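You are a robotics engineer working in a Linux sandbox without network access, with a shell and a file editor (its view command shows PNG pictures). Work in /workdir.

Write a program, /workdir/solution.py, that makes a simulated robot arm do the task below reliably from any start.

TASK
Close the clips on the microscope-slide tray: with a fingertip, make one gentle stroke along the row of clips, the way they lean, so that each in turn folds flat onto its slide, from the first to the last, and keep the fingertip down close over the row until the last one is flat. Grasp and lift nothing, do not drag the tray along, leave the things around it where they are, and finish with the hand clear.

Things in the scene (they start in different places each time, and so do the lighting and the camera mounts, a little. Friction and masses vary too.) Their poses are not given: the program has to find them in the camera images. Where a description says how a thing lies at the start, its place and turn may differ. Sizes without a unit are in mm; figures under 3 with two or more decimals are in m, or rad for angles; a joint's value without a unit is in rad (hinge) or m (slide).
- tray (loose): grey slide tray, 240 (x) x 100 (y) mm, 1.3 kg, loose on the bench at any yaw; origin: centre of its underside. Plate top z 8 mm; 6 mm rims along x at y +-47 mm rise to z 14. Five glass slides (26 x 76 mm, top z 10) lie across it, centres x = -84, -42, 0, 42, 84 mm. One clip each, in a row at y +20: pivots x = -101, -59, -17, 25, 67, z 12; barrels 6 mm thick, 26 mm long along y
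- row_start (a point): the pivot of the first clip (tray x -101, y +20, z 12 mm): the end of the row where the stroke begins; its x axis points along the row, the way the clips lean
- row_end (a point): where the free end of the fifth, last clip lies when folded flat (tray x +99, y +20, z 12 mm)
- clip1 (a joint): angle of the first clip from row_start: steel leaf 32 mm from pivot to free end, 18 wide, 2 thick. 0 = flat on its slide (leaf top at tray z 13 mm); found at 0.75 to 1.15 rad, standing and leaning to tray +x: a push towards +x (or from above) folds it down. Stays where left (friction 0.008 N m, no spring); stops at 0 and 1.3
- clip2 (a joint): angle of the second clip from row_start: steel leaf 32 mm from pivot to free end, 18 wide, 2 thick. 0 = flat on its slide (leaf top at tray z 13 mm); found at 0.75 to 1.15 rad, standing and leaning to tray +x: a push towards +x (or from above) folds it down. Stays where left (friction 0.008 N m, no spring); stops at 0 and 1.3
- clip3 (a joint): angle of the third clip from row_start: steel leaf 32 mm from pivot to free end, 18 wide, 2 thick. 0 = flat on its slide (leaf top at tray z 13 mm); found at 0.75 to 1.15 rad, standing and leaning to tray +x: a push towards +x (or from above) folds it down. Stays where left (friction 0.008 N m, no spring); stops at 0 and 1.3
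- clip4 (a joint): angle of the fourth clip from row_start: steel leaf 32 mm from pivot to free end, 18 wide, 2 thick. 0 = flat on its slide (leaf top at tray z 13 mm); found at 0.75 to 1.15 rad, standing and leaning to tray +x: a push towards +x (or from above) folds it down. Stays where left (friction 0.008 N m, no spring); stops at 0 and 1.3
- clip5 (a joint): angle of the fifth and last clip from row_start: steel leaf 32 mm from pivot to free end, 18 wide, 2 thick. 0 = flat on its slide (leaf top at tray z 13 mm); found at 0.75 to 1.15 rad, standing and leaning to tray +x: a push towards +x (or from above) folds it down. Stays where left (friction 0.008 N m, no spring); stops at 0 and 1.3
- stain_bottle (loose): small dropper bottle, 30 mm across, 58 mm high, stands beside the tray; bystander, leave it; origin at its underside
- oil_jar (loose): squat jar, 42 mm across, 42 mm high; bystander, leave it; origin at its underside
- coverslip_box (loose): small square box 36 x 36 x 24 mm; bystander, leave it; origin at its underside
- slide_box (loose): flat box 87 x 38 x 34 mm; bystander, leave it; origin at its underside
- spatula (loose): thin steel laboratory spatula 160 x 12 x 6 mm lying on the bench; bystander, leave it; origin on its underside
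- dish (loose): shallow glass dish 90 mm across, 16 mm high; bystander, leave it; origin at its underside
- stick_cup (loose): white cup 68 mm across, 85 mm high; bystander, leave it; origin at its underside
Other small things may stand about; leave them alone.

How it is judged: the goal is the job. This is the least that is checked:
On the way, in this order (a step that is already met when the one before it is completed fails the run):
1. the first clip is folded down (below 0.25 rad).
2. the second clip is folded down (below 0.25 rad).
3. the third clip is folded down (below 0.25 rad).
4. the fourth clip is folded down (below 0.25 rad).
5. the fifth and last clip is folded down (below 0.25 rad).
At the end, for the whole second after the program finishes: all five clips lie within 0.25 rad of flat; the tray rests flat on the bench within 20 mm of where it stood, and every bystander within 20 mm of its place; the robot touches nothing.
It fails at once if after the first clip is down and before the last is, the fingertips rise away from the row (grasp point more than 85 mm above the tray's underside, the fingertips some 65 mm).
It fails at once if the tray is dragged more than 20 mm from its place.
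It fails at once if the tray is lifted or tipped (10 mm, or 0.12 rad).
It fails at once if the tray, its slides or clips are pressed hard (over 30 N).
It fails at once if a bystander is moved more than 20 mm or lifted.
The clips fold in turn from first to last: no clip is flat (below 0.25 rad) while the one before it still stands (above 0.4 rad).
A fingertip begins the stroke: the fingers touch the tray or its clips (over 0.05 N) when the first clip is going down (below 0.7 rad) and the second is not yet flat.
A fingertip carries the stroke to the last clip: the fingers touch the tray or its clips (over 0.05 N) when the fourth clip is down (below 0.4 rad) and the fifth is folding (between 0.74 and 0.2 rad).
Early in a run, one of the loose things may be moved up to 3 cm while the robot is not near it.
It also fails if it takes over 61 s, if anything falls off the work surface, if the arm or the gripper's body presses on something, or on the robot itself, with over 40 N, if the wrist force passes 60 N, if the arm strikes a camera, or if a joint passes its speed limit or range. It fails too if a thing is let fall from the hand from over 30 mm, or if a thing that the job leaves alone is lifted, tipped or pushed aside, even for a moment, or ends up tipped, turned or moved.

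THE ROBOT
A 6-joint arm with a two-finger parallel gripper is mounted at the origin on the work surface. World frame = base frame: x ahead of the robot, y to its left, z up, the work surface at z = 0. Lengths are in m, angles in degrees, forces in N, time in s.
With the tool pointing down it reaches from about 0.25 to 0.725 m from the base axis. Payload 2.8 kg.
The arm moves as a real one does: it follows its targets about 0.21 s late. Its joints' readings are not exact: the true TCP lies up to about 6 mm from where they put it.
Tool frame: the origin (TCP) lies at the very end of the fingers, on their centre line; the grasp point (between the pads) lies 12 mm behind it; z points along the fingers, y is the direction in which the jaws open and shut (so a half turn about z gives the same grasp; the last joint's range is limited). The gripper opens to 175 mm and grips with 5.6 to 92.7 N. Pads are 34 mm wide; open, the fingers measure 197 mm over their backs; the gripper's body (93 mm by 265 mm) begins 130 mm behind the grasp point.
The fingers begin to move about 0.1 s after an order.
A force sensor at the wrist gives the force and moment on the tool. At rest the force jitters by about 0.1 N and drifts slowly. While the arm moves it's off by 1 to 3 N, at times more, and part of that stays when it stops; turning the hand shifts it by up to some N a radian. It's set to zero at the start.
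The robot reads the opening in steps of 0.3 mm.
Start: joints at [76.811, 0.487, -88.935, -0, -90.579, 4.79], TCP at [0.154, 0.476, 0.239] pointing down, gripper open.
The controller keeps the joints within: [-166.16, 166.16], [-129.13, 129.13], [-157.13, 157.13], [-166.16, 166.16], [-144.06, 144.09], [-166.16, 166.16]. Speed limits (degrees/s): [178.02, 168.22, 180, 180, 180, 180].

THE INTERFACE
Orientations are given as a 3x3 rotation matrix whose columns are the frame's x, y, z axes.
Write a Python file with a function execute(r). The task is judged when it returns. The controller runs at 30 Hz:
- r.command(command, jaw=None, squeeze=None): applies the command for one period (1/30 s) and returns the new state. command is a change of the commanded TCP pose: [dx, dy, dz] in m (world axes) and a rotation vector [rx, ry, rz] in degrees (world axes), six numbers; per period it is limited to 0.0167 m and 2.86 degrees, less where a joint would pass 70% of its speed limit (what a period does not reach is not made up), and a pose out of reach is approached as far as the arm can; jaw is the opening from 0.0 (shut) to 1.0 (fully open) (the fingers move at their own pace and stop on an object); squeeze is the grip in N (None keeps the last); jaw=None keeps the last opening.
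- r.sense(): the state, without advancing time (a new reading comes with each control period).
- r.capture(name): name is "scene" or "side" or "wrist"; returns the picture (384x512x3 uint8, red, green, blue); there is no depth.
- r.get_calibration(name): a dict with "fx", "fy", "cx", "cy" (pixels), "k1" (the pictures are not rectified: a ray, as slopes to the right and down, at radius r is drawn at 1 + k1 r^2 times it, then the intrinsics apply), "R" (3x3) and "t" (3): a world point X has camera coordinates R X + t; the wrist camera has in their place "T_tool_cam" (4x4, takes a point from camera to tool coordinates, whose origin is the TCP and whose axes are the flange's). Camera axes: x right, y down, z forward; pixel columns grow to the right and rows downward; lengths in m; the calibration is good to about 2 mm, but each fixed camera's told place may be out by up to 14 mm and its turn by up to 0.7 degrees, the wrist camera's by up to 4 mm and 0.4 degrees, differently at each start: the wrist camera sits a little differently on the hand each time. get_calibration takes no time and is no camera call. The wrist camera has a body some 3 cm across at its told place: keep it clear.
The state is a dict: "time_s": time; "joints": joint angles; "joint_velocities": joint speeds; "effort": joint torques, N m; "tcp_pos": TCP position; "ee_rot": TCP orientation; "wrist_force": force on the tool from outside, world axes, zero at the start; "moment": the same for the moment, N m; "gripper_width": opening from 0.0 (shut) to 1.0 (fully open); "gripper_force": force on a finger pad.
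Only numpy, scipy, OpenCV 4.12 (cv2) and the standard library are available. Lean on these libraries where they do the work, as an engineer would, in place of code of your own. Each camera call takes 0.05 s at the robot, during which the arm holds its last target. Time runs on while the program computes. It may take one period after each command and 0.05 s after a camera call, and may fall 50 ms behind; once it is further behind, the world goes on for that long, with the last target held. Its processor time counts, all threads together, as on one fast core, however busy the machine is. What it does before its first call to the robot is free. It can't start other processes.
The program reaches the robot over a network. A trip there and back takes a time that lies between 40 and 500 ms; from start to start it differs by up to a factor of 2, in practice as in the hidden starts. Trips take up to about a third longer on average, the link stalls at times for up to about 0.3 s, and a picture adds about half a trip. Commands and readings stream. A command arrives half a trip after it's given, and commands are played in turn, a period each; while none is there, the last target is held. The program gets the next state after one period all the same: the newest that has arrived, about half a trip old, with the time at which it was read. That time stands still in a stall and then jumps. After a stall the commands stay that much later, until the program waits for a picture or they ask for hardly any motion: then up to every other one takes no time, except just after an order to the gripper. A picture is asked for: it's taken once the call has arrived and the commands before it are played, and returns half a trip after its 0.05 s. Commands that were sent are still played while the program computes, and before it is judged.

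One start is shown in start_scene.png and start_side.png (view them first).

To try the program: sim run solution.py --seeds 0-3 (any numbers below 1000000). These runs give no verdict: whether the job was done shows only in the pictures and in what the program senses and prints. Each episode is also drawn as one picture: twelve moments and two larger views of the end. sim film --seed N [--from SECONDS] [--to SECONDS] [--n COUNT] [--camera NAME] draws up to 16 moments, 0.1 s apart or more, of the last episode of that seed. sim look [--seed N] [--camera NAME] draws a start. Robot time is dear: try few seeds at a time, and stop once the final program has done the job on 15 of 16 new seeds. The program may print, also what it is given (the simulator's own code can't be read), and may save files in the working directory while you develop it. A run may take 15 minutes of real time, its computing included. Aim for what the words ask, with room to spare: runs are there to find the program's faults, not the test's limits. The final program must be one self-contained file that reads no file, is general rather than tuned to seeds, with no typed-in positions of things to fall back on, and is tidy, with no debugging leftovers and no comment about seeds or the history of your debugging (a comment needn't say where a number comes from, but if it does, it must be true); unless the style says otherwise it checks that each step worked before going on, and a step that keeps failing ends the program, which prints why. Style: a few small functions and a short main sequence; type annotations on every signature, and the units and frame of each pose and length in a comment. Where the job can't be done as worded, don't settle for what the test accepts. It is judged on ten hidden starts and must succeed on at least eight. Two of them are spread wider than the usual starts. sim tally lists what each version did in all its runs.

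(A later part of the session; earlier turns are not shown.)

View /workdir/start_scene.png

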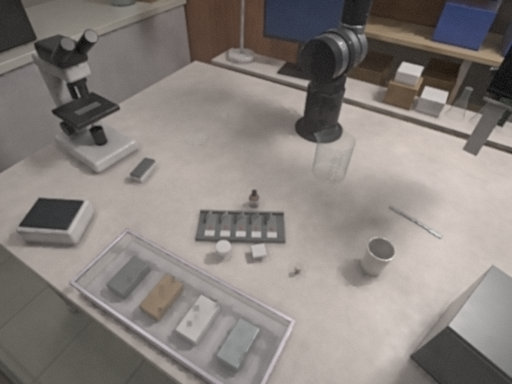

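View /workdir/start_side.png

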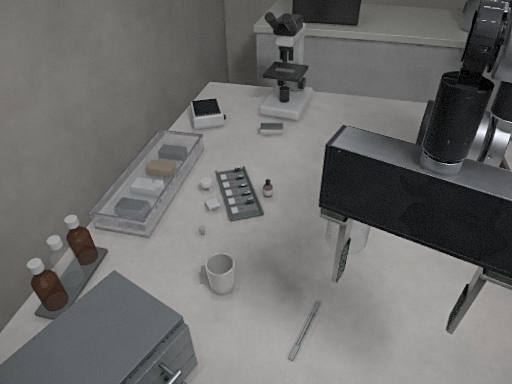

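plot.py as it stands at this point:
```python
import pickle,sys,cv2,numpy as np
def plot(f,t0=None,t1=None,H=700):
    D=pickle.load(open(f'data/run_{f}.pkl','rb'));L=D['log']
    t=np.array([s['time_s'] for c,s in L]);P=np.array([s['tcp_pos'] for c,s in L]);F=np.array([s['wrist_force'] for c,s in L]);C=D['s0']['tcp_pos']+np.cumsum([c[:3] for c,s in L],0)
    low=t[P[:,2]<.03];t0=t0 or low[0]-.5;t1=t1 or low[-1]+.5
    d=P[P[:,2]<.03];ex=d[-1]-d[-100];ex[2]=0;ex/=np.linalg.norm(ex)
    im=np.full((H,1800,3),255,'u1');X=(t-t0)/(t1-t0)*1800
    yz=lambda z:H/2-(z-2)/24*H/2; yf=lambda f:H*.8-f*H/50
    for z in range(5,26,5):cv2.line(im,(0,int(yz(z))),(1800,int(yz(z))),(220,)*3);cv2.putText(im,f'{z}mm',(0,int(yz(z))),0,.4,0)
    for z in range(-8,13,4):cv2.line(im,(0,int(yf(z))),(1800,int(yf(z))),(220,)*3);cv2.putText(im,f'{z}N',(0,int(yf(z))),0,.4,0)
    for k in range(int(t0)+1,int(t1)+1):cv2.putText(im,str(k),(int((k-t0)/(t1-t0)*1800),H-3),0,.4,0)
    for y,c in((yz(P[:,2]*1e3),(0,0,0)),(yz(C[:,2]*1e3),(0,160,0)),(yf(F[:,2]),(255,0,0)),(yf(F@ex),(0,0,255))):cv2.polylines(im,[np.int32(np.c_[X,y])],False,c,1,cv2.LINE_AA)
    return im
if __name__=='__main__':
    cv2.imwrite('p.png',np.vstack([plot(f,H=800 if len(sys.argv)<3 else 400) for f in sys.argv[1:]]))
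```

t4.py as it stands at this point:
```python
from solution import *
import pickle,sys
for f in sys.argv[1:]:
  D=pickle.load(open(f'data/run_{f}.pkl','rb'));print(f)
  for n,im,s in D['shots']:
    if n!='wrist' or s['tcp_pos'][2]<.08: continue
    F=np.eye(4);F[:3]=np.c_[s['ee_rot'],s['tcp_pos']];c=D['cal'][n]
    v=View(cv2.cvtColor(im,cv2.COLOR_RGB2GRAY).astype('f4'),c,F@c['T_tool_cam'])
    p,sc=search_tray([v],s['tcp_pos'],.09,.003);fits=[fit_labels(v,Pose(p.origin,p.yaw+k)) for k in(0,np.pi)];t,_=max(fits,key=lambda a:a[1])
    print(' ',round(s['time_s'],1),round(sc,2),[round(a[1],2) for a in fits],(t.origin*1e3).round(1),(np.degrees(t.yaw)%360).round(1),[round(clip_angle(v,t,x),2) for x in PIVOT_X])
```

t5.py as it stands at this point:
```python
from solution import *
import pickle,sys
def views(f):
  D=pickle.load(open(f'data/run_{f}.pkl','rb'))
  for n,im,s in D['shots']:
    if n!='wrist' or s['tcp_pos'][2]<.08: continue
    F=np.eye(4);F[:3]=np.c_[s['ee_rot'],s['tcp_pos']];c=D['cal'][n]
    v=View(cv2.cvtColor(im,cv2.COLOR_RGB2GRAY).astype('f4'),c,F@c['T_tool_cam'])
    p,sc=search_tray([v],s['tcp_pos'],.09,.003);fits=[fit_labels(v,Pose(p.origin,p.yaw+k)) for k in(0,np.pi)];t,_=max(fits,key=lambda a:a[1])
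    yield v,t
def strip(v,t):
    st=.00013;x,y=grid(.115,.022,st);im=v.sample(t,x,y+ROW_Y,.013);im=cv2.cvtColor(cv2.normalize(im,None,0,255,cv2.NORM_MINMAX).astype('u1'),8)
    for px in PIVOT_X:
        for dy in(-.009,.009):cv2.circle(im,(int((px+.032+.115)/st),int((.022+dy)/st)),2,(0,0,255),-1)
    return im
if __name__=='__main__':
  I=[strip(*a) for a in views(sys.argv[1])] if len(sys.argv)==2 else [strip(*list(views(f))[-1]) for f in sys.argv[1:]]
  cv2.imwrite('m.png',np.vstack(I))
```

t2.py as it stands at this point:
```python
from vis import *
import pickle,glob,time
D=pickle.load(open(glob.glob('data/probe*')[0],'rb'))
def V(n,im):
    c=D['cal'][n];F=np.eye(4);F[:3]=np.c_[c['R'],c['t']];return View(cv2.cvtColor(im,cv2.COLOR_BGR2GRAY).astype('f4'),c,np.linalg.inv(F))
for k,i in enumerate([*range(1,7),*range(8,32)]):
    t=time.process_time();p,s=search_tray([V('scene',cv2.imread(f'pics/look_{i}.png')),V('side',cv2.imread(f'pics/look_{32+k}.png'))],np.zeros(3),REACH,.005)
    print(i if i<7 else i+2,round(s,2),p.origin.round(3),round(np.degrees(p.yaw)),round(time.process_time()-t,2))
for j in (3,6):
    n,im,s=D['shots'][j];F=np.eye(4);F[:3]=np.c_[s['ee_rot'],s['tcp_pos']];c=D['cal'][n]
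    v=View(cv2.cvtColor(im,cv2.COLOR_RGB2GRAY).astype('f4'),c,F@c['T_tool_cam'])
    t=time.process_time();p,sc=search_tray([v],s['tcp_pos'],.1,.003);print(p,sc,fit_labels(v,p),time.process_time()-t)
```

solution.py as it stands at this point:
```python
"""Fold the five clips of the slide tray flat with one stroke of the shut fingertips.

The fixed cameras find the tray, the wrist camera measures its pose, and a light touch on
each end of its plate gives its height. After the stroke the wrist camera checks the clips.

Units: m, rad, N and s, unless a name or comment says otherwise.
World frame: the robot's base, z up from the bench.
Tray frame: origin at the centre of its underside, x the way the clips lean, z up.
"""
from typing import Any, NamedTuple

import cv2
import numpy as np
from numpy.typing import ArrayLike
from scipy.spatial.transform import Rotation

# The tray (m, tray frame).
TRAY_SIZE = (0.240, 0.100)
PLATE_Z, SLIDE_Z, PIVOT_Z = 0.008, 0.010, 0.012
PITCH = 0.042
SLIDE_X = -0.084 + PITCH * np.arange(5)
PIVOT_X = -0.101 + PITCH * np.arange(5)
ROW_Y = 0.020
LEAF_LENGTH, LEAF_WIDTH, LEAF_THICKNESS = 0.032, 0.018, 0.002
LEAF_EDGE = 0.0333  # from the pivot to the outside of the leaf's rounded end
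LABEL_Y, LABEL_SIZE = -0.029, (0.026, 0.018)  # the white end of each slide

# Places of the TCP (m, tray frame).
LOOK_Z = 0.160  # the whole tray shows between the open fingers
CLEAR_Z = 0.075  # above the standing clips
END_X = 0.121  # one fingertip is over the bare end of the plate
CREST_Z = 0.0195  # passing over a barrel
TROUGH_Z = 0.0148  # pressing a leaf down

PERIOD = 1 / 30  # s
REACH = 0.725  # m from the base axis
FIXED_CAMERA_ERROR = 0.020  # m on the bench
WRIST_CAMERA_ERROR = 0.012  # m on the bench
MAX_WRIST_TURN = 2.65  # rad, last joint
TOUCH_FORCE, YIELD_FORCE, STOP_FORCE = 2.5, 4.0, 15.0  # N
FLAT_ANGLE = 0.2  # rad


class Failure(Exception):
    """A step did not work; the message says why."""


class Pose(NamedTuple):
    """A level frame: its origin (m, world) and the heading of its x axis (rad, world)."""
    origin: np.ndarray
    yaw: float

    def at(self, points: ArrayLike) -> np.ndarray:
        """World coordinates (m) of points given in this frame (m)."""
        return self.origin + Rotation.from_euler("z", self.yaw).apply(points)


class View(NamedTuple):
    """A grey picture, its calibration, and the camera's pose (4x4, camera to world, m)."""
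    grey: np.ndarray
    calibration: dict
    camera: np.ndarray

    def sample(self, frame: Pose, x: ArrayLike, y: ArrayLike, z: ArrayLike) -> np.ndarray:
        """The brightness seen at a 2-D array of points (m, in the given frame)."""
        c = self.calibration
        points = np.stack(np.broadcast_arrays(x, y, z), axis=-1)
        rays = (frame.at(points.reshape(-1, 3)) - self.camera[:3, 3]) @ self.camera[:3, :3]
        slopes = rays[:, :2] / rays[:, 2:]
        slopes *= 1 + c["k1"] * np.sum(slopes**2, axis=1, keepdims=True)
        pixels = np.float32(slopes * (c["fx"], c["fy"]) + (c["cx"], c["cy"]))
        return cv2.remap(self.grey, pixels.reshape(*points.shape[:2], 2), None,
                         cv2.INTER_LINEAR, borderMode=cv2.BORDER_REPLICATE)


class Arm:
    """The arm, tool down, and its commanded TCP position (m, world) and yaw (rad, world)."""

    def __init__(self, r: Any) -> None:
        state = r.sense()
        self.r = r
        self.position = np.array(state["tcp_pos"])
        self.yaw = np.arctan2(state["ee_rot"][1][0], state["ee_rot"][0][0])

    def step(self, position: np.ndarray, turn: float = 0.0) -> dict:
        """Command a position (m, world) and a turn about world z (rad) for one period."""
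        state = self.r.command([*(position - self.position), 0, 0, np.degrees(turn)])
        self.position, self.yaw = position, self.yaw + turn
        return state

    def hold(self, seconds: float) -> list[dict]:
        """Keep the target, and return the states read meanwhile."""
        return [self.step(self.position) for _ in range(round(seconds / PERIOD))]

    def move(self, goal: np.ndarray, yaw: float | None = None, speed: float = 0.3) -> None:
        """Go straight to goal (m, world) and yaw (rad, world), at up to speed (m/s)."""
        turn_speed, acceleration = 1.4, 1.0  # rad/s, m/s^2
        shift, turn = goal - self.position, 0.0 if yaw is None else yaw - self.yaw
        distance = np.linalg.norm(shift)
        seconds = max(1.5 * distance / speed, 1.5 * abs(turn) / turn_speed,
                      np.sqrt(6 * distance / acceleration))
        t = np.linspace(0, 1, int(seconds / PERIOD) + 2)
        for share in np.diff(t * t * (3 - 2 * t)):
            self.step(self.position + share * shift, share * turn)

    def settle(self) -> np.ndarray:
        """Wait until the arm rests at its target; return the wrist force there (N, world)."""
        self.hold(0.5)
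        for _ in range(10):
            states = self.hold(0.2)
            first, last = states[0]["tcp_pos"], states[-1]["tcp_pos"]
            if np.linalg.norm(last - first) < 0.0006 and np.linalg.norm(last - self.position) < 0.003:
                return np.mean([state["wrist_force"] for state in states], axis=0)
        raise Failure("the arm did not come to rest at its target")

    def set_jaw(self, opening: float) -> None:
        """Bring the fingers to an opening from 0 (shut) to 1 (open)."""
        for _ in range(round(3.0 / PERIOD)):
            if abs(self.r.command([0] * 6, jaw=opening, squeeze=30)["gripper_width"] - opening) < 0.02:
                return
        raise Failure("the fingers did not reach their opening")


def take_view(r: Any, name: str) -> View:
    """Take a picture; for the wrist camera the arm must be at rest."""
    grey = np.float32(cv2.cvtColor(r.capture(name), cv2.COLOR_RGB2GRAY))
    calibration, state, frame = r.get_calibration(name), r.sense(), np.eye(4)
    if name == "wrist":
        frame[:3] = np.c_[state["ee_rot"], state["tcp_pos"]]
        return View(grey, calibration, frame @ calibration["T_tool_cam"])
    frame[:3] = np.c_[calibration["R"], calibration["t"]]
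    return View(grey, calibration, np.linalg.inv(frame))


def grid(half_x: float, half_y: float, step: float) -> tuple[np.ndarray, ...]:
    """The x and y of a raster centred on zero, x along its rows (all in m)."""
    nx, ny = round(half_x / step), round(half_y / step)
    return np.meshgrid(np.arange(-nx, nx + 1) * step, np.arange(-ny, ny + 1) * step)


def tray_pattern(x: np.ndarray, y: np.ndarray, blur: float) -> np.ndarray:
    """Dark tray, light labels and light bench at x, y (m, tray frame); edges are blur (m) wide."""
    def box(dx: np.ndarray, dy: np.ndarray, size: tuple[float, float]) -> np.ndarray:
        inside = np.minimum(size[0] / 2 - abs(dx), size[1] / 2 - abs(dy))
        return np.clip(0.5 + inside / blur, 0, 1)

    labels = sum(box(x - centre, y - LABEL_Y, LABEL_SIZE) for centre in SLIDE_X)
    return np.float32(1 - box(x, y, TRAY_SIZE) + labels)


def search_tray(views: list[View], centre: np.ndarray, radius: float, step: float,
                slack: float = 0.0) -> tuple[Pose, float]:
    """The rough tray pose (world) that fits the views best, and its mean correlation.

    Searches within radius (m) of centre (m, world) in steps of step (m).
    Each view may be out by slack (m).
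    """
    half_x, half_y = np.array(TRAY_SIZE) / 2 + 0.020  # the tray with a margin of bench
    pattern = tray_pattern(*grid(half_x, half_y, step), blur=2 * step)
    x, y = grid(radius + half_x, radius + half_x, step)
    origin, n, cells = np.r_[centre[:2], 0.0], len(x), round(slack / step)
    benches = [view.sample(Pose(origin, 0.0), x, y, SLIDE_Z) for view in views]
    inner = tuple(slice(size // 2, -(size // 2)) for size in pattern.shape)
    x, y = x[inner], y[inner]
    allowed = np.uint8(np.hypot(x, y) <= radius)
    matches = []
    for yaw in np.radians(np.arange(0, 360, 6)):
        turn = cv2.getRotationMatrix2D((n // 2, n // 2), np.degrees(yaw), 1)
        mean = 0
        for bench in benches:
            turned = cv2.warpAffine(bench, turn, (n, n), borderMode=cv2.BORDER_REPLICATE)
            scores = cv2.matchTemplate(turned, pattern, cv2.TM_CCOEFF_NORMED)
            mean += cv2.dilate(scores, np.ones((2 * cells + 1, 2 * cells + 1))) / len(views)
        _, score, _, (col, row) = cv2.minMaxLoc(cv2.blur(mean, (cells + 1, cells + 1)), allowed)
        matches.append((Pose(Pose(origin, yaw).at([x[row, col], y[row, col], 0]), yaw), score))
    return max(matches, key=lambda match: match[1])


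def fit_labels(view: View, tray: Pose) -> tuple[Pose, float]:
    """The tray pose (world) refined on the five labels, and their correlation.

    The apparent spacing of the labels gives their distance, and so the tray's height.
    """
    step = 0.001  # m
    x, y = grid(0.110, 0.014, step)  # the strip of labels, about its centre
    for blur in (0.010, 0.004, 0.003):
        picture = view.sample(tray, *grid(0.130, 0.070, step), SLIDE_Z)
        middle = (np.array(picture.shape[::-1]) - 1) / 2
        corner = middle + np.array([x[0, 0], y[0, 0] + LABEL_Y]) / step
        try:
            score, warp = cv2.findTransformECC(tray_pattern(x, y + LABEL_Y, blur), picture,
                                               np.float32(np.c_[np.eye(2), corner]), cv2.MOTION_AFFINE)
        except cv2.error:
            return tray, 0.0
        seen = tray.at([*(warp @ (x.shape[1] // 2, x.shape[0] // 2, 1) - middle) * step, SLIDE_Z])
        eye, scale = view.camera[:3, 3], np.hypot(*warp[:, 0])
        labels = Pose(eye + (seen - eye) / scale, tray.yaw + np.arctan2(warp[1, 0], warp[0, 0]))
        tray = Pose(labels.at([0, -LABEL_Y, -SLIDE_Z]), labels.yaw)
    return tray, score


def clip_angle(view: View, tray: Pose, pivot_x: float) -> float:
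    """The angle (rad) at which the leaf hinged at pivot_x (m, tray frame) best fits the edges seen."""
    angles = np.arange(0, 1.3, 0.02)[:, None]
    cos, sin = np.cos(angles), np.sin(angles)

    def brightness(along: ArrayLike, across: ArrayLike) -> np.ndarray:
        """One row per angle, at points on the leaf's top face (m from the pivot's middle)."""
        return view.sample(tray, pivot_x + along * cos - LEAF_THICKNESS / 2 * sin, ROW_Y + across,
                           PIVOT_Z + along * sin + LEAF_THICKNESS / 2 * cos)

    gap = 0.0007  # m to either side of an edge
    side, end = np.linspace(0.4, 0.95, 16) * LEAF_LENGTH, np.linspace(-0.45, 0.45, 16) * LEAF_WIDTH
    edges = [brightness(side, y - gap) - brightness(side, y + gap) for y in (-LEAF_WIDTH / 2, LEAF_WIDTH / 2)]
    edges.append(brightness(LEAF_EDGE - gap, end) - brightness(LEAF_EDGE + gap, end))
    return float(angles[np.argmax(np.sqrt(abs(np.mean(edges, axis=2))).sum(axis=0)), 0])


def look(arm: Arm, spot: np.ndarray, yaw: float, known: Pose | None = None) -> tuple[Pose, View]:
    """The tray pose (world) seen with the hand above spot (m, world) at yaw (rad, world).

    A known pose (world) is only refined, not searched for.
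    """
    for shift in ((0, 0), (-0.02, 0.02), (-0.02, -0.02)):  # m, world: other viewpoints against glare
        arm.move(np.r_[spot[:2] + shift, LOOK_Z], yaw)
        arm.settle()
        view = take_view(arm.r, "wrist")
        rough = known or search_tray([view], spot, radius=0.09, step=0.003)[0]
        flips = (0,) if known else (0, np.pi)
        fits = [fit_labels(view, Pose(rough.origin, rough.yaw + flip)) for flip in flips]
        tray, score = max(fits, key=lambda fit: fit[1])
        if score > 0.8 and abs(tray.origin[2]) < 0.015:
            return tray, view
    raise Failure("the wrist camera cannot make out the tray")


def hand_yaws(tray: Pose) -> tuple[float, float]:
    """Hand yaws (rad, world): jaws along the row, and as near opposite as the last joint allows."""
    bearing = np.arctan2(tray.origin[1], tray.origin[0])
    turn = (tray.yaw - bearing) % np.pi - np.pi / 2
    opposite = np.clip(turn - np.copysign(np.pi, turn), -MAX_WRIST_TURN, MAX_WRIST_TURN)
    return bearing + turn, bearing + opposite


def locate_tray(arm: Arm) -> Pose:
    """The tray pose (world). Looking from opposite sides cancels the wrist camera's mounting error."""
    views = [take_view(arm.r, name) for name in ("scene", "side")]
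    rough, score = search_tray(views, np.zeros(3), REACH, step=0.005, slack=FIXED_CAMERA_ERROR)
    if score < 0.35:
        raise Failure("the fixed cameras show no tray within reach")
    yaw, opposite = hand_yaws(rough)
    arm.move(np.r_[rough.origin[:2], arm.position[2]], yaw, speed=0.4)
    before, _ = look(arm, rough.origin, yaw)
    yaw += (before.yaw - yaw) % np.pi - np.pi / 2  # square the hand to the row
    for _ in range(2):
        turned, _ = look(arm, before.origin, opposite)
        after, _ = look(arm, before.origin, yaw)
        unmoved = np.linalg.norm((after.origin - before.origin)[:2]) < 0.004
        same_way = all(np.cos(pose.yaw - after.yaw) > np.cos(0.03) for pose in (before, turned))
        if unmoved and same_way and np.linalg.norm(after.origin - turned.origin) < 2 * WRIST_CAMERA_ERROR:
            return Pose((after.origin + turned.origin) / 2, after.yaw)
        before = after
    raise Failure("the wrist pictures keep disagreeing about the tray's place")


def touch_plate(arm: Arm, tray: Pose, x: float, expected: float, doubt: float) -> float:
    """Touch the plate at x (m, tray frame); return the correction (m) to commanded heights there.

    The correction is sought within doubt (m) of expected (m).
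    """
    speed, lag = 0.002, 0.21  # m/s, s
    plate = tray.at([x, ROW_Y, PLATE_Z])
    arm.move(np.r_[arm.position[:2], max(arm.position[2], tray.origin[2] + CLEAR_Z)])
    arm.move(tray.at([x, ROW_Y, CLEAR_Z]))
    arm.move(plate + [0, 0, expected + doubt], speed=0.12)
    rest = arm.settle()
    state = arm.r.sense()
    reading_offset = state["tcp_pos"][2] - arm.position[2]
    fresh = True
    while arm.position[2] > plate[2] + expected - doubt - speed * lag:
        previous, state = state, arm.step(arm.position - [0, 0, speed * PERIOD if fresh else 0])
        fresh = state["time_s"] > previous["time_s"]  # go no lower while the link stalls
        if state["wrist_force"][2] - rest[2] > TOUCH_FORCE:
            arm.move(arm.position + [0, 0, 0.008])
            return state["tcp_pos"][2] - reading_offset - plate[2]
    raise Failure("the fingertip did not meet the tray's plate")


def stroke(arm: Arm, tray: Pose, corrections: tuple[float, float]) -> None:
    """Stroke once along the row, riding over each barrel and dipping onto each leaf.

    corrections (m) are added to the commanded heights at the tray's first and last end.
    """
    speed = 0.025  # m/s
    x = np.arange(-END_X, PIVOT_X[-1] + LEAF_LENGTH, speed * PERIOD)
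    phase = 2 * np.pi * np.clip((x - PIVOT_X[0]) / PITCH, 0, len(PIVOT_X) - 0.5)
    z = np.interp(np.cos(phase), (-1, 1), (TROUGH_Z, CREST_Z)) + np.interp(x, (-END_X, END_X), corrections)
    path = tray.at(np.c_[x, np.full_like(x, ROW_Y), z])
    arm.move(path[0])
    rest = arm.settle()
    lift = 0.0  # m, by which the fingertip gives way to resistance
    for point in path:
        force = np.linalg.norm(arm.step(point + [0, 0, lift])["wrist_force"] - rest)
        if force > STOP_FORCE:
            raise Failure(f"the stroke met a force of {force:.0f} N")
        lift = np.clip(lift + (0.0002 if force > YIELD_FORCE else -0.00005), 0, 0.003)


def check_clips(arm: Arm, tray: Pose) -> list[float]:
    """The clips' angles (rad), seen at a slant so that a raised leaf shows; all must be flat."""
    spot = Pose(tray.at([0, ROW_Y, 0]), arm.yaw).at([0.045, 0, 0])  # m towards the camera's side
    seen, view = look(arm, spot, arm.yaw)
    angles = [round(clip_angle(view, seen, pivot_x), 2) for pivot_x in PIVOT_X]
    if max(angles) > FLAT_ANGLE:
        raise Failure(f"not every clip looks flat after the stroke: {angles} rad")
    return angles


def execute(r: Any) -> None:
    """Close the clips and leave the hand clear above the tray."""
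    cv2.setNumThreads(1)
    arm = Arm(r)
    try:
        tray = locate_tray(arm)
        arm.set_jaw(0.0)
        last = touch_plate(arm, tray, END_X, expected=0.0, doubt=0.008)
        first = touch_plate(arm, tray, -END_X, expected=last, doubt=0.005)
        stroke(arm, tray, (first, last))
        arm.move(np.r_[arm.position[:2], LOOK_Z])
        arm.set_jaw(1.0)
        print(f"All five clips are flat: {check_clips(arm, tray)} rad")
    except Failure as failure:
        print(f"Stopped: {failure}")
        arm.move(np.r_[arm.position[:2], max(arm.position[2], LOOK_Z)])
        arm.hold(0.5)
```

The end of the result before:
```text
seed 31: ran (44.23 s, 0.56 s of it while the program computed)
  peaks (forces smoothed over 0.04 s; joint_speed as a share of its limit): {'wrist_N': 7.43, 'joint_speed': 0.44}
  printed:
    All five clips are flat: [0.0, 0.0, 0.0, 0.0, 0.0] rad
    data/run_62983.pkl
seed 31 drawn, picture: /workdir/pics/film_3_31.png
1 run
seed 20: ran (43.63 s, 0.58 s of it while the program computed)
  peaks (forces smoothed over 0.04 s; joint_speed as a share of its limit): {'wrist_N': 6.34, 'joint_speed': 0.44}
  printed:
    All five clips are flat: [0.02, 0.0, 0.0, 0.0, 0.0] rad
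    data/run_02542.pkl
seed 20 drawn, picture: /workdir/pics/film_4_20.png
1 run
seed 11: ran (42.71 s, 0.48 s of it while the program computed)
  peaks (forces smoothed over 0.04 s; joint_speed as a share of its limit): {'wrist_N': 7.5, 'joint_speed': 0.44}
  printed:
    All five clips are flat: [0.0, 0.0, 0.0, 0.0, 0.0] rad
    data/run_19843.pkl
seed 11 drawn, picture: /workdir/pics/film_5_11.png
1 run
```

```bash
cd /workdir; R="62983 02542 19843"; python3 plot.py $R; python3 t4.py $R; python3 t5.py $R; grep -n "look(arm" solution.py; sim tally
```

View /workdir/p.png

View /workdir/m.png

```text
62983
  5.1 0.63 [0.97, 0.56] [ 603.3 -136.2   -1.9] 149.1 [0.78, 0.92, 0.9, 0.98, 0.72]
  9.6 0.81 [0.97, 0.72] [ 594.6 -134.3   -1.4] 148.9 [1.18, 0.96, 0.94, 1.08, 0.88]
  14.0 0.69 [0.97, 0.53] [ 603.3 -136.4   -1.8] 149.1 [0.8, 0.86, 0.88, 0.96, 0.72]
  42.8 0.63 [0.98, 0.79] [ 603.  -136.4   -2. ] 149.1 [0.0, 0.0, 0.0, 0.0, 0.0]
02542
  4.9 0.82 [0.93, 0.73] [577.1 -32.   -1. ] 43.9 [1.1, 0.8, 0.86, 0.8, 0.68]
  9.2 0.85 [0.92, 0.59] [578.8 -35.2  -1.1] 43.8 [1.08, 0.8, 0.84, 0.8, 0.7]
  13.4 0.83 [0.92, 0.73] [577.1 -32.4  -1.2] 43.7 [1.1, 0.8, 0.88, 0.8, 0.7]
  42.2 0.72 [0.95, 0.84] [577.2 -32.   -0.7] 43.8 [0.02, 0.0, 0.0, 0.0, 0.0]
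19843
  5.2 0.84 [0.97, 0.6] [541.7 -76.4  -3.2] 356.5 [0.76, 1.08, 0.86, 0.94, 0.64]
  9.5 0.76 [0.95, 0.0] [547.1 -84.2  -3.7] 356.7 [0.76, 1.16, 0.88, 0.96, 0.74]
  13.8 0.83 [0.97, 0.62] [542.  -76.4  -3.6] 356.5 [0.76, 1.06, 0.86, 0.96, 0.7]
  41.3 0.78 [0.97, 0.81] [542.3 -76.3  -3.4] 356.5 [0.0, 0.0, 0.0, 0.0, 0.0]
219:def look(arm: Arm, spot: np.ndarray, yaw: float, known: Pose | None = None) -> tuple[Pose, View]:
253:    before, _ = look(arm, rough.origin, yaw)
256:        turned, _ = look(arm, before.origin, opposite)
257:        after, _ = look(arm, before.origin, yaw)
312:    seen, view = look(arm, spot, arm.yaw)
version 1, probe.py: 1 runs, on seeds 1; peak wrist force 2 N, highest fall 0 mm, largest shift of a thing to be left alone 0 mm
version 2, dev.py: 1 runs, on seeds 1; peak wrist force 7 N, highest fall 0 mm, largest shift of a thing to be left alone 0 mm
version 3, dev.py: 3 runs, on seeds 11,20,31; peak wrist force 8 N, highest fall 0 mm, largest shift of a thing to be left alone 0 mm
The program as it stands hasn't run.
```

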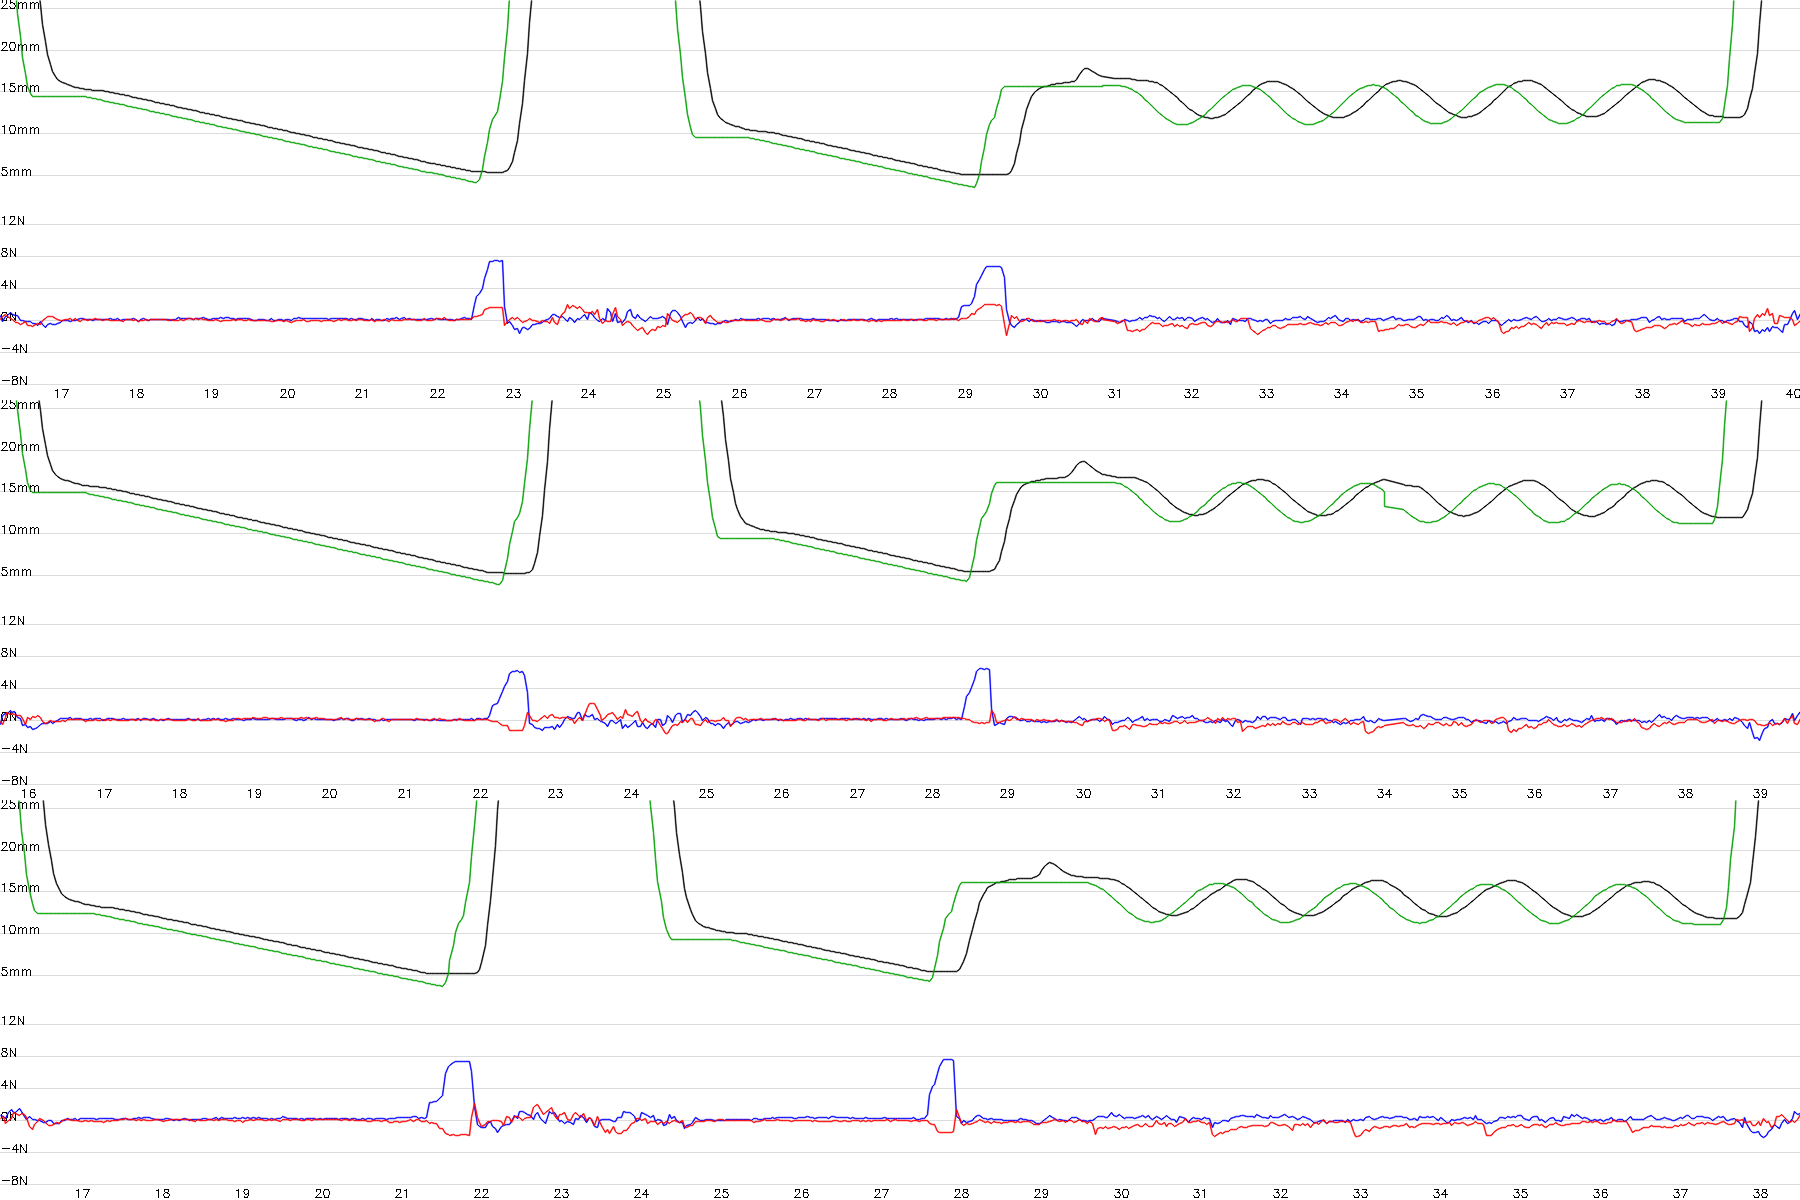

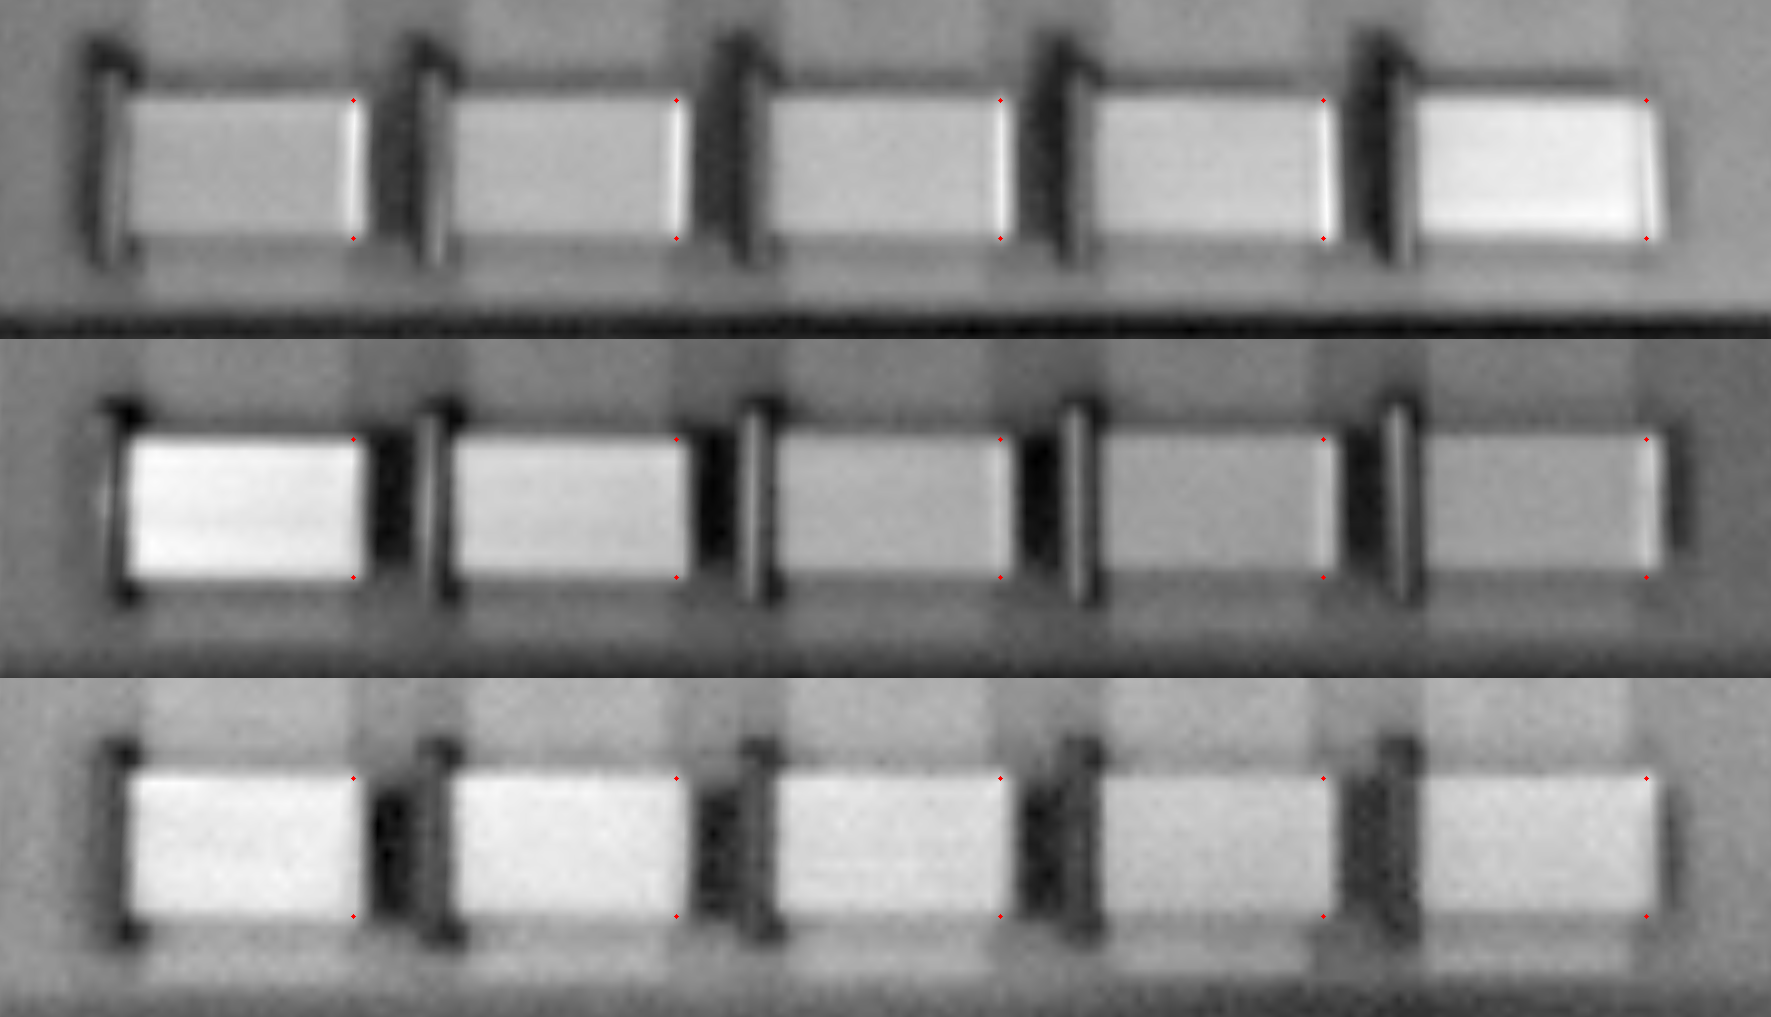

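```bash
cd /workdir; python3 - <<'E'
s=open('solution.py').read()
def rep(a,b):
    global s
    assert s.count(a)==1,a
    s=s.replace(a,b)
rep("look(arm, spot, arm.yaw)","look(arm, spot, arm.yaw, known=tray)")
rep('''            if np.linalg.norm(last - first) < 0.0006 and np.linalg.norm(last - self.position) < 0.003:''',
'''            elapsed = states[-1]["time_s"] - states[0]["time_s"]
            still = elapsed > 0.1 and np.linalg.norm(last - first) / elapsed < 0.003  # m/s
            if still and np.linalg.norm(last - self.position) < 0.003:''')
rep('''            return tray, view
''','''            return tray, view
        if not known:
            spot = rough.origin
''')
open('solution.py','w').write(s)
E
for s in $(seq 40 99); do echo $s $(sim look --seed $s | awk '{print $2}'); done > looks.txt
cat > t6.py <<'E'
from solution import *
import pickle,glob
D=pickle.load(open(glob.glob('data/probe*')[0],'rb'));c=D['cal']['scene'];F=np.eye(4);F[:3]=np.c_[c['R'],c['t']];O=[]
for l in [*open('looks.txt'),'25 pics/look_23.png','17 pics/look_15.png']:
    s,f=l.split();im=cv2.imread(f);p,sc=search_tray([View(cv2.cvtColor(im,6).astype('f4'),c,np.linalg.inv(F))],np.array([.5,0,0]),.35,.005)
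    B=p.at([[-.254,.02,0],[.254,.02,0]]);O.append((B[:,1].min().round(3),B[:,1].max().round(3),np.linalg.norm(B,axis=1).min().round(3),s,p.origin.round(2),round(sc,2),cv2.putText(im,s,(5,375),0,1,(0,0,255),2)))
a=sorted(O,key=lambda o:o[0])[:4]+sorted(O,key=lambda o:-o[1])[:1]+sorted(O,key=lambda o:o[2])[:1]
for o in a:print(*o[:6])
cv2.imwrite('m.png',np.vstack([np.hstack([o[6] for o in a[i:i+3]]) for i in(0,3)]))
E
python3 t6.py
```

View /workdir/m.png

```text
-0.398 0.066 0.556 25 [ 0.51 -0.17  0.  ] 0.74
-0.388 0.023 0.606 60 [ 0.6  -0.17  0.  ] 0.72
-0.383 0.114 0.455 56 [ 0.51 -0.13  0.  ] 0.76
-0.372 0.125 0.641 73 [ 0.56 -0.12  0.  ] 0.8
-0.047 0.45 0.487 50 [0.56 0.2  0.  ] 0.78
0.105 0.262 0.262 81 [0.25 0.2  0.  ] 0.48
```

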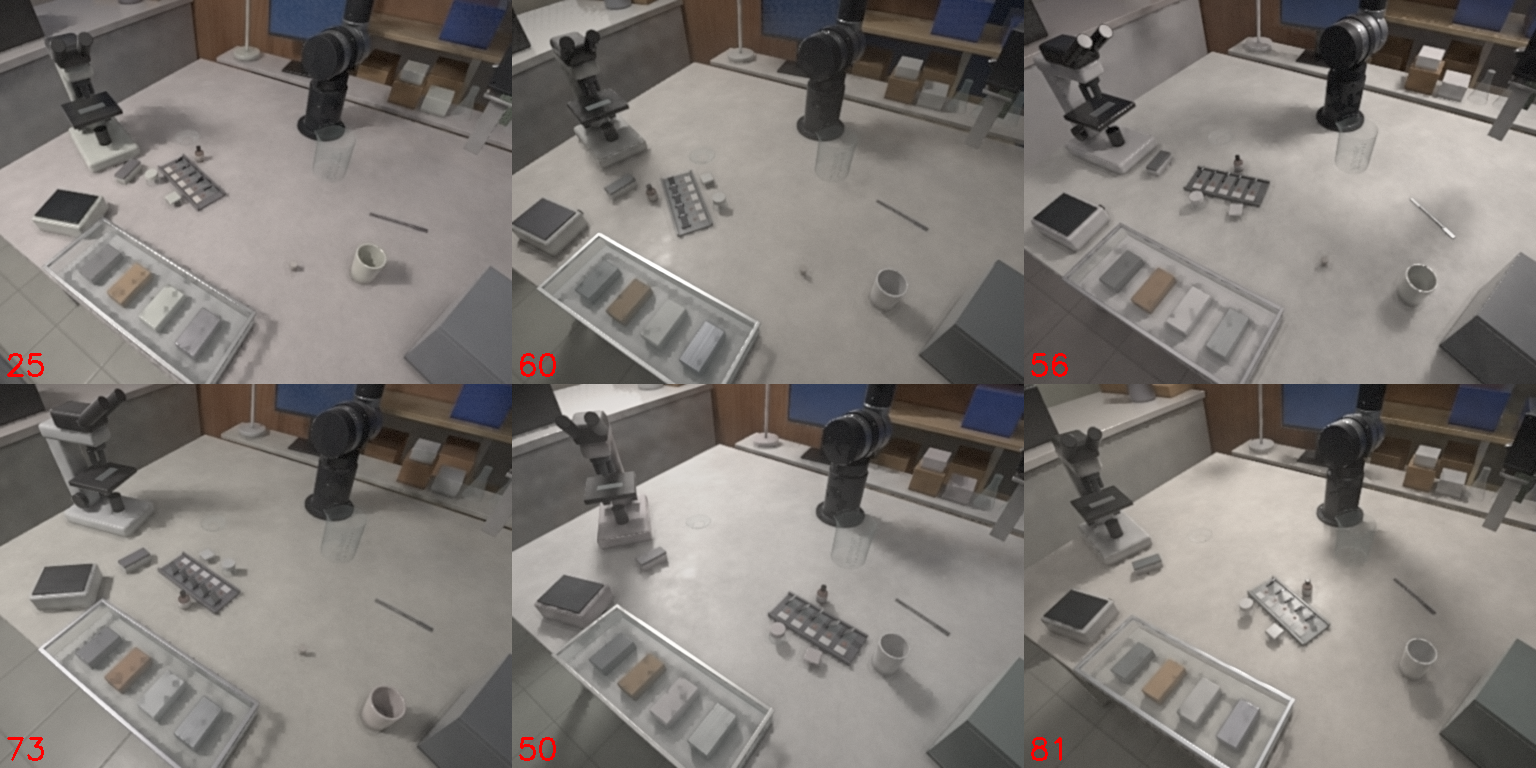

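```bash
cd /workdir; for s in $(seq 40 99); do echo $s $(sim look --seed $s --camera side| awk '{print $2}'); done > looks2.txt
cat > t7.py <<'E'
import pickle,glob
src=open('solution.py').read().replace("return max(matches, key=lambda match: match[1])","return sorted(matches,key=lambda m:-m[1])");exec(src)
D=pickle.load(open(glob.glob('data/probe*')[0],'rb'))
def V(n,f):
    c=D['cal'][n];F=np.eye(4);F[:3]=np.c_[c['R'],c['t']];return View(cv2.cvtColor(cv2.imread(f),6).astype('f4'),c,np.linalg.inv(F))
L=[(a.split()[0],a.split()[1],b.split()[1]) for a,b in zip(open('looks.txt'),open('looks2.txt'))]+[(str(i if i<7 else i+2),f'pics/look_{i}.png',f'pics/look_{32+k}.png') for k,i in enumerate([*range(1,7),*range(8,32)])]
O=[]
for s,a,b in L:
    m=search_tray([V('scene',a),V('side',b)],np.zeros(3),REACH,.005,.02);p,sc=m[0];q=[k for k in m if np.linalg.norm(k[0].origin-p.origin)>.12][0]
    O.append((round(sc-q[1],2),s,round(sc,2),p.origin.round(2),round(q[1],2),q[0].origin.round(2)))
for o in sorted(O,key=lambda o:o[0])[:12]:print(*o)
P=np.array([o[3] for o in O]);print(P.min(0),P.max(0))
E
python3 t7.py
```

```text
0.0 69 0.52 [0.53 0.11 0.  ] 0.51 [-0.25  0.39  0.  ]
0.02 67 0.52 [0.3  0.31 0.  ] 0.49 [ 0.56 -0.24  0.  ]
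0.06 20 0.61 [ 0.58 -0.03  0.  ] 0.55 [0.19 0.64 0.  ]
0.06 27 0.6 [ 0.55 -0.04  0.  ] 0.54 [0.24 0.65 0.  ]
0.07 94 0.69 [ 0.64 -0.03  0.  ] 0.62 [0.39 0.35 0.  ]
0.08 46 0.63 [ 0.58 -0.18  0.  ] 0.55 [-0.29  0.06  0.  ]
0.08 55 0.63 [0.61 0.02 0.  ] 0.55 [0.55 0.27 0.  ]
0.08 57 0.66 [ 0.58 -0.07  0.  ] 0.58 [0.54 0.2  0.  ]
0.08 81 0.54 [0.33 0.39 0.  ] 0.46 [-0.56  0.08  0.  ]
0.08 97 0.64 [ 0.53 -0.1   0.  ] 0.56 [0.31 0.18 0.  ]
0.09 10 0.72 [ 0.57 -0.11  0.  ] 0.63 [0.46 0.29 0.  ]
0.09 12 0.62 [0.62 0.16 0.  ] 0.53 [-0.35  0.34  0.  ]
[ 0.3  -0.22  0.  ] [0.65 0.39 0.  ]
```

```bash
cd /workdir; python3 - <<'E'
s=open('solution.py').read()
def rep(a,b):
    global s
    assert s.count(a)==1,a
    s=s.replace(a,b)
a=s.index("def tray_pattern");b=s.index("def fit_labels")
s=s[:a]+'''def box(x: np.ndarray, y: np.ndarray, size: tuple[float, float], blur: float) -> np.ndarray:
    """1 inside a rectangle centred on zero and 0 outside, with edges blur wide (all in m)."""
    inside = np.minimum(size[0] / 2 - abs(x), size[1] / 2 - abs(y))
    return np.float32(np.clip(0.5 + inside / blur, 0, 1))


def tray_pattern(x: np.ndarray, y: np.ndarray, blur: float) -> np.ndarray:
    """Dark tray, light labels and light bench at x, y (m, tray frame); edges are blur (m) wide."""
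    labels = sum(box(x - centre, y - LABEL_Y, LABEL_SIZE, blur) for centre in SLIDE_X)
    return 1 - box(x, y, TRAY_SIZE, blur) + labels


def detail(picture: np.ndarray) -> np.ndarray:
    """Local contrast from 0 to 1: high all over the tray, even in glare, and low on the bench."""
    return np.tanh(cv2.morphologyEx(np.log(picture + 20), cv2.MORPH_GRADIENT, np.ones((3, 3))) / 0.15)


def search_tray(views: list[View], centre: np.ndarray, radius: float, step: float,
                slack: float = 0.0) -> tuple[Pose, float]:
    """The rough tray pose (world) that best fits the views' brightness and detail, and its score.

    Searches within radius (m) of centre (m, world) in steps of step (m).
    Each view may be out by slack (m).
    """
    half_x, half_y = np.array(TRAY_SIZE) / 2 + 0.030  # the tray with a margin of bench
    x, y = grid(half_x, half_y, step)
    pattern, outline = tray_pattern(x, y, 2 * step), box(x, y, np.add(TRAY_SIZE, 3 * step), 2 * step)
    x, y = grid(radius + half_x, radius + half_x, step)
    origin, n, cells = np.r_[centre[:2], 0.0], len(x), round(slack / step)
    benches = [view.sample(Pose(origin, 0.0), x, y, SLIDE_Z) for view in views]
    cues = [(bench, pattern) for bench in benches] + [(detail(bench), outline) for bench in benches]
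    inner = tuple(slice(size // 2, -(size // 2)) for size in pattern.shape)
    x, y = x[inner], y[inner]
    allowed = np.uint8(np.hypot(x, y) <= radius)
    matches = []
    for yaw in np.radians(np.arange(0, 360, 6)):
        turn = cv2.getRotationMatrix2D((n // 2, n // 2), np.degrees(yaw), 1)
        mean = 0
        for picture, template in cues:
            turned = cv2.warpAffine(picture, turn, (n, n), borderMode=cv2.BORDER_REPLICATE)
            scores = cv2.matchTemplate(turned, template, cv2.TM_CCOEFF_NORMED)
            mean += cv2.dilate(scores, np.ones((2 * cells + 1, 2 * cells + 1))) / len(cues)
        _, score, _, (col, row) = cv2.minMaxLoc(cv2.blur(mean, (cells + 1, cells + 1)), allowed)
        matches.append((Pose(Pose(origin, yaw).at([x[row, col], y[row, col], 0]), yaw), score))
    return max(matches, key=lambda match: match[1])


'''+s[b:]
rep("def box(x: np.ndarray, y: np.ndarray, size: tuple[float, float],","def box(x: np.ndarray, y: np.ndarray, size: ArrayLike,")
open('solution.py','w').write(s)
E
python3 t7.py; python3 t4.py 62980 62983 02542 19843
```

```text
62980
  5.7 0.71 [0.95, 0.64] [524.1  -9.3  -1.6] 291.7 [0.76, 1.08, 1.04, 1.02, 0.9]
  9.9 0.64 [0.94, 0.0] [517.1  -6.2  -1.7] 291.7 [0.76, 1.08, 1.06, 1.08, 0.78]
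  39.2 0.6 [0.93, 0.85] [517.3  -6.1  -1.3] 291.7 [0.08, 0.1, 0.16, 0.12, 0.08]
  40.7 0.39 [0.92, 0.0] [517.4  -6.2  -1.4] 291.8 [0.08, 0.1, 0.12, 0.12, 0.08]
62983
  5.1 0.59 [0.97, 0.56] [ 603.3 -136.2   -1.9] 149.1 [0.78, 0.92, 0.9, 0.98, 0.72]
  9.6 0.7 [0.97, 0.72] [ 594.6 -134.3   -1.4] 148.9 [1.18, 0.96, 0.94, 1.08, 0.88]
  14.0 0.62 [0.97, 0.53] [ 603.3 -136.4   -1.8] 149.1 [0.8, 0.86, 0.88, 0.96, 0.72]
  42.8 0.59 [0.98, 0.79] [ 603.  -136.4   -2. ] 149.1 [0.0, 0.0, 0.0, 0.0, 0.0]
02542
  4.9 0.69 [0.93, 0.73] [577.1 -32.   -1. ] 43.9 [1.1, 0.8, 0.86, 0.8, 0.68]
  9.2 0.7 [0.92, 0.59] [578.8 -35.2  -1.1] 43.8 [1.08, 0.8, 0.84, 0.8, 0.7]
  13.4 0.71 [0.92, 0.73] [577.1 -32.4  -1.2] 43.7 [1.1, 0.8, 0.88, 0.8, 0.7]
  42.2 0.65 [0.95, 0.84] [577.2 -32.   -0.7] 43.8 [0.02, 0.0, 0.0, 0.0, 0.0]
19843
  5.2 0.69 [0.97, 0.6] [541.7 -76.4  -3.2] 356.5 [0.76, 1.08, 0.86, 0.94, 0.64]
  9.5 0.65 [0.95, 0.0] [547.1 -84.2  -3.7] 356.7 [0.76, 1.16, 0.88, 0.96, 0.74]
  13.8 0.72 [0.97, 0.62] [542.  -76.4  -3.6] 356.5 [0.76, 1.06, 0.86, 0.96, 0.7]
  41.3 0.68 [0.97, 0.81] [542.3 -76.3  -3.4] 356.5 [0.0, 0.0, 0.0, 0.0, 0.0]
Traceback (most recent call last):
  File "/workdir/t7.py", line 9, in <module>
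    m=search_tray([V('scene',a),V('side',b)],np.zeros(3),REACH,.005,.02);p,sc=m[0];q=[k for k in m if np.linalg.norm(k[0].origin-p.origin)>.12][0]
                                                                                     ~~~~~~~~~~~~~~~~~~~~~~~~~~~~~~~~~~~~~~~~~~~~~~~~~~~~~~~~~~^^^
IndexError: list index out of range
```

```bash
cd /workdir; python3 - <<'E'
s=open('t7.py').read()
s=s.replace(';exec(src)','.replace("        mean = 0\\n","        mean = 0\\n        if EX is not None: e=Pose(origin,-yaw).at(EX); allowed=np.uint8((np.hypot(x,y)<=radius)&(np.hypot(x-e[0],y-e[1])>.13))\\n");exec(src)')
s=s.replace("    m=search_tray(","    EX=None;m=search_tray(").replace("q=[k for k in m if np.linalg.norm(k[0].origin-p.origin)>.12][0]","EX=p.origin;q=search_tray([V('scene',a),V('side',b)],np.zeros(3),REACH,.005,.02)[0]")
open('t7.py','w').write(s)
E
time python3 t7.py
```

```text
0.07 25 0.58 [ 0.49 -0.19  0.  ] 0.51 [0.52 0.37 0.  ]
0.11 51 0.66 [0.57 0.03 0.  ] 0.54 [0.6  0.33 0.  ]
0.11 67 0.55 [ 0.55 -0.18  0.  ] 0.45 [0.06 0.08 0.  ]
0.11 81 0.55 [0.54 0.06 0.  ] 0.44 [-0.11 -0.4   0.  ]
0.12 97 0.61 [ 0.53 -0.11  0.  ] 0.49 [0.52 0.37 0.  ]
0.12 28 0.61 [0.54 0.21 0.  ] 0.49 [ 0.57 -0.45  0.  ]
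0.13 69 0.57 [0.53 0.11 0.  ] 0.44 [-0.19  0.66  0.  ]
0.13 4 0.7 [0.59 0.03 0.  ] 0.57 [-0.61 -0.32  0.  ]
0.14 16 0.67 [ 0.51 -0.    0.  ] 0.53 [ 0.59 -0.41  0.  ]
0.14 33 0.64 [0.6  0.12 0.  ] 0.5 [0.52 0.36 0.  ]
0.15 86 0.69 [0.59 0.05 0.  ] 0.54 [-0.56 -0.24  0.  ]
0.15 95 0.68 [0.63 0.07 0.  ] 0.53 [ 0.52 -0.44  0.  ]
[ 0.46 -0.22  0.  ] [0.65 0.21 0.  ]

real	3m10.510s
user	4m32.541s
sys	0m23.587s
```

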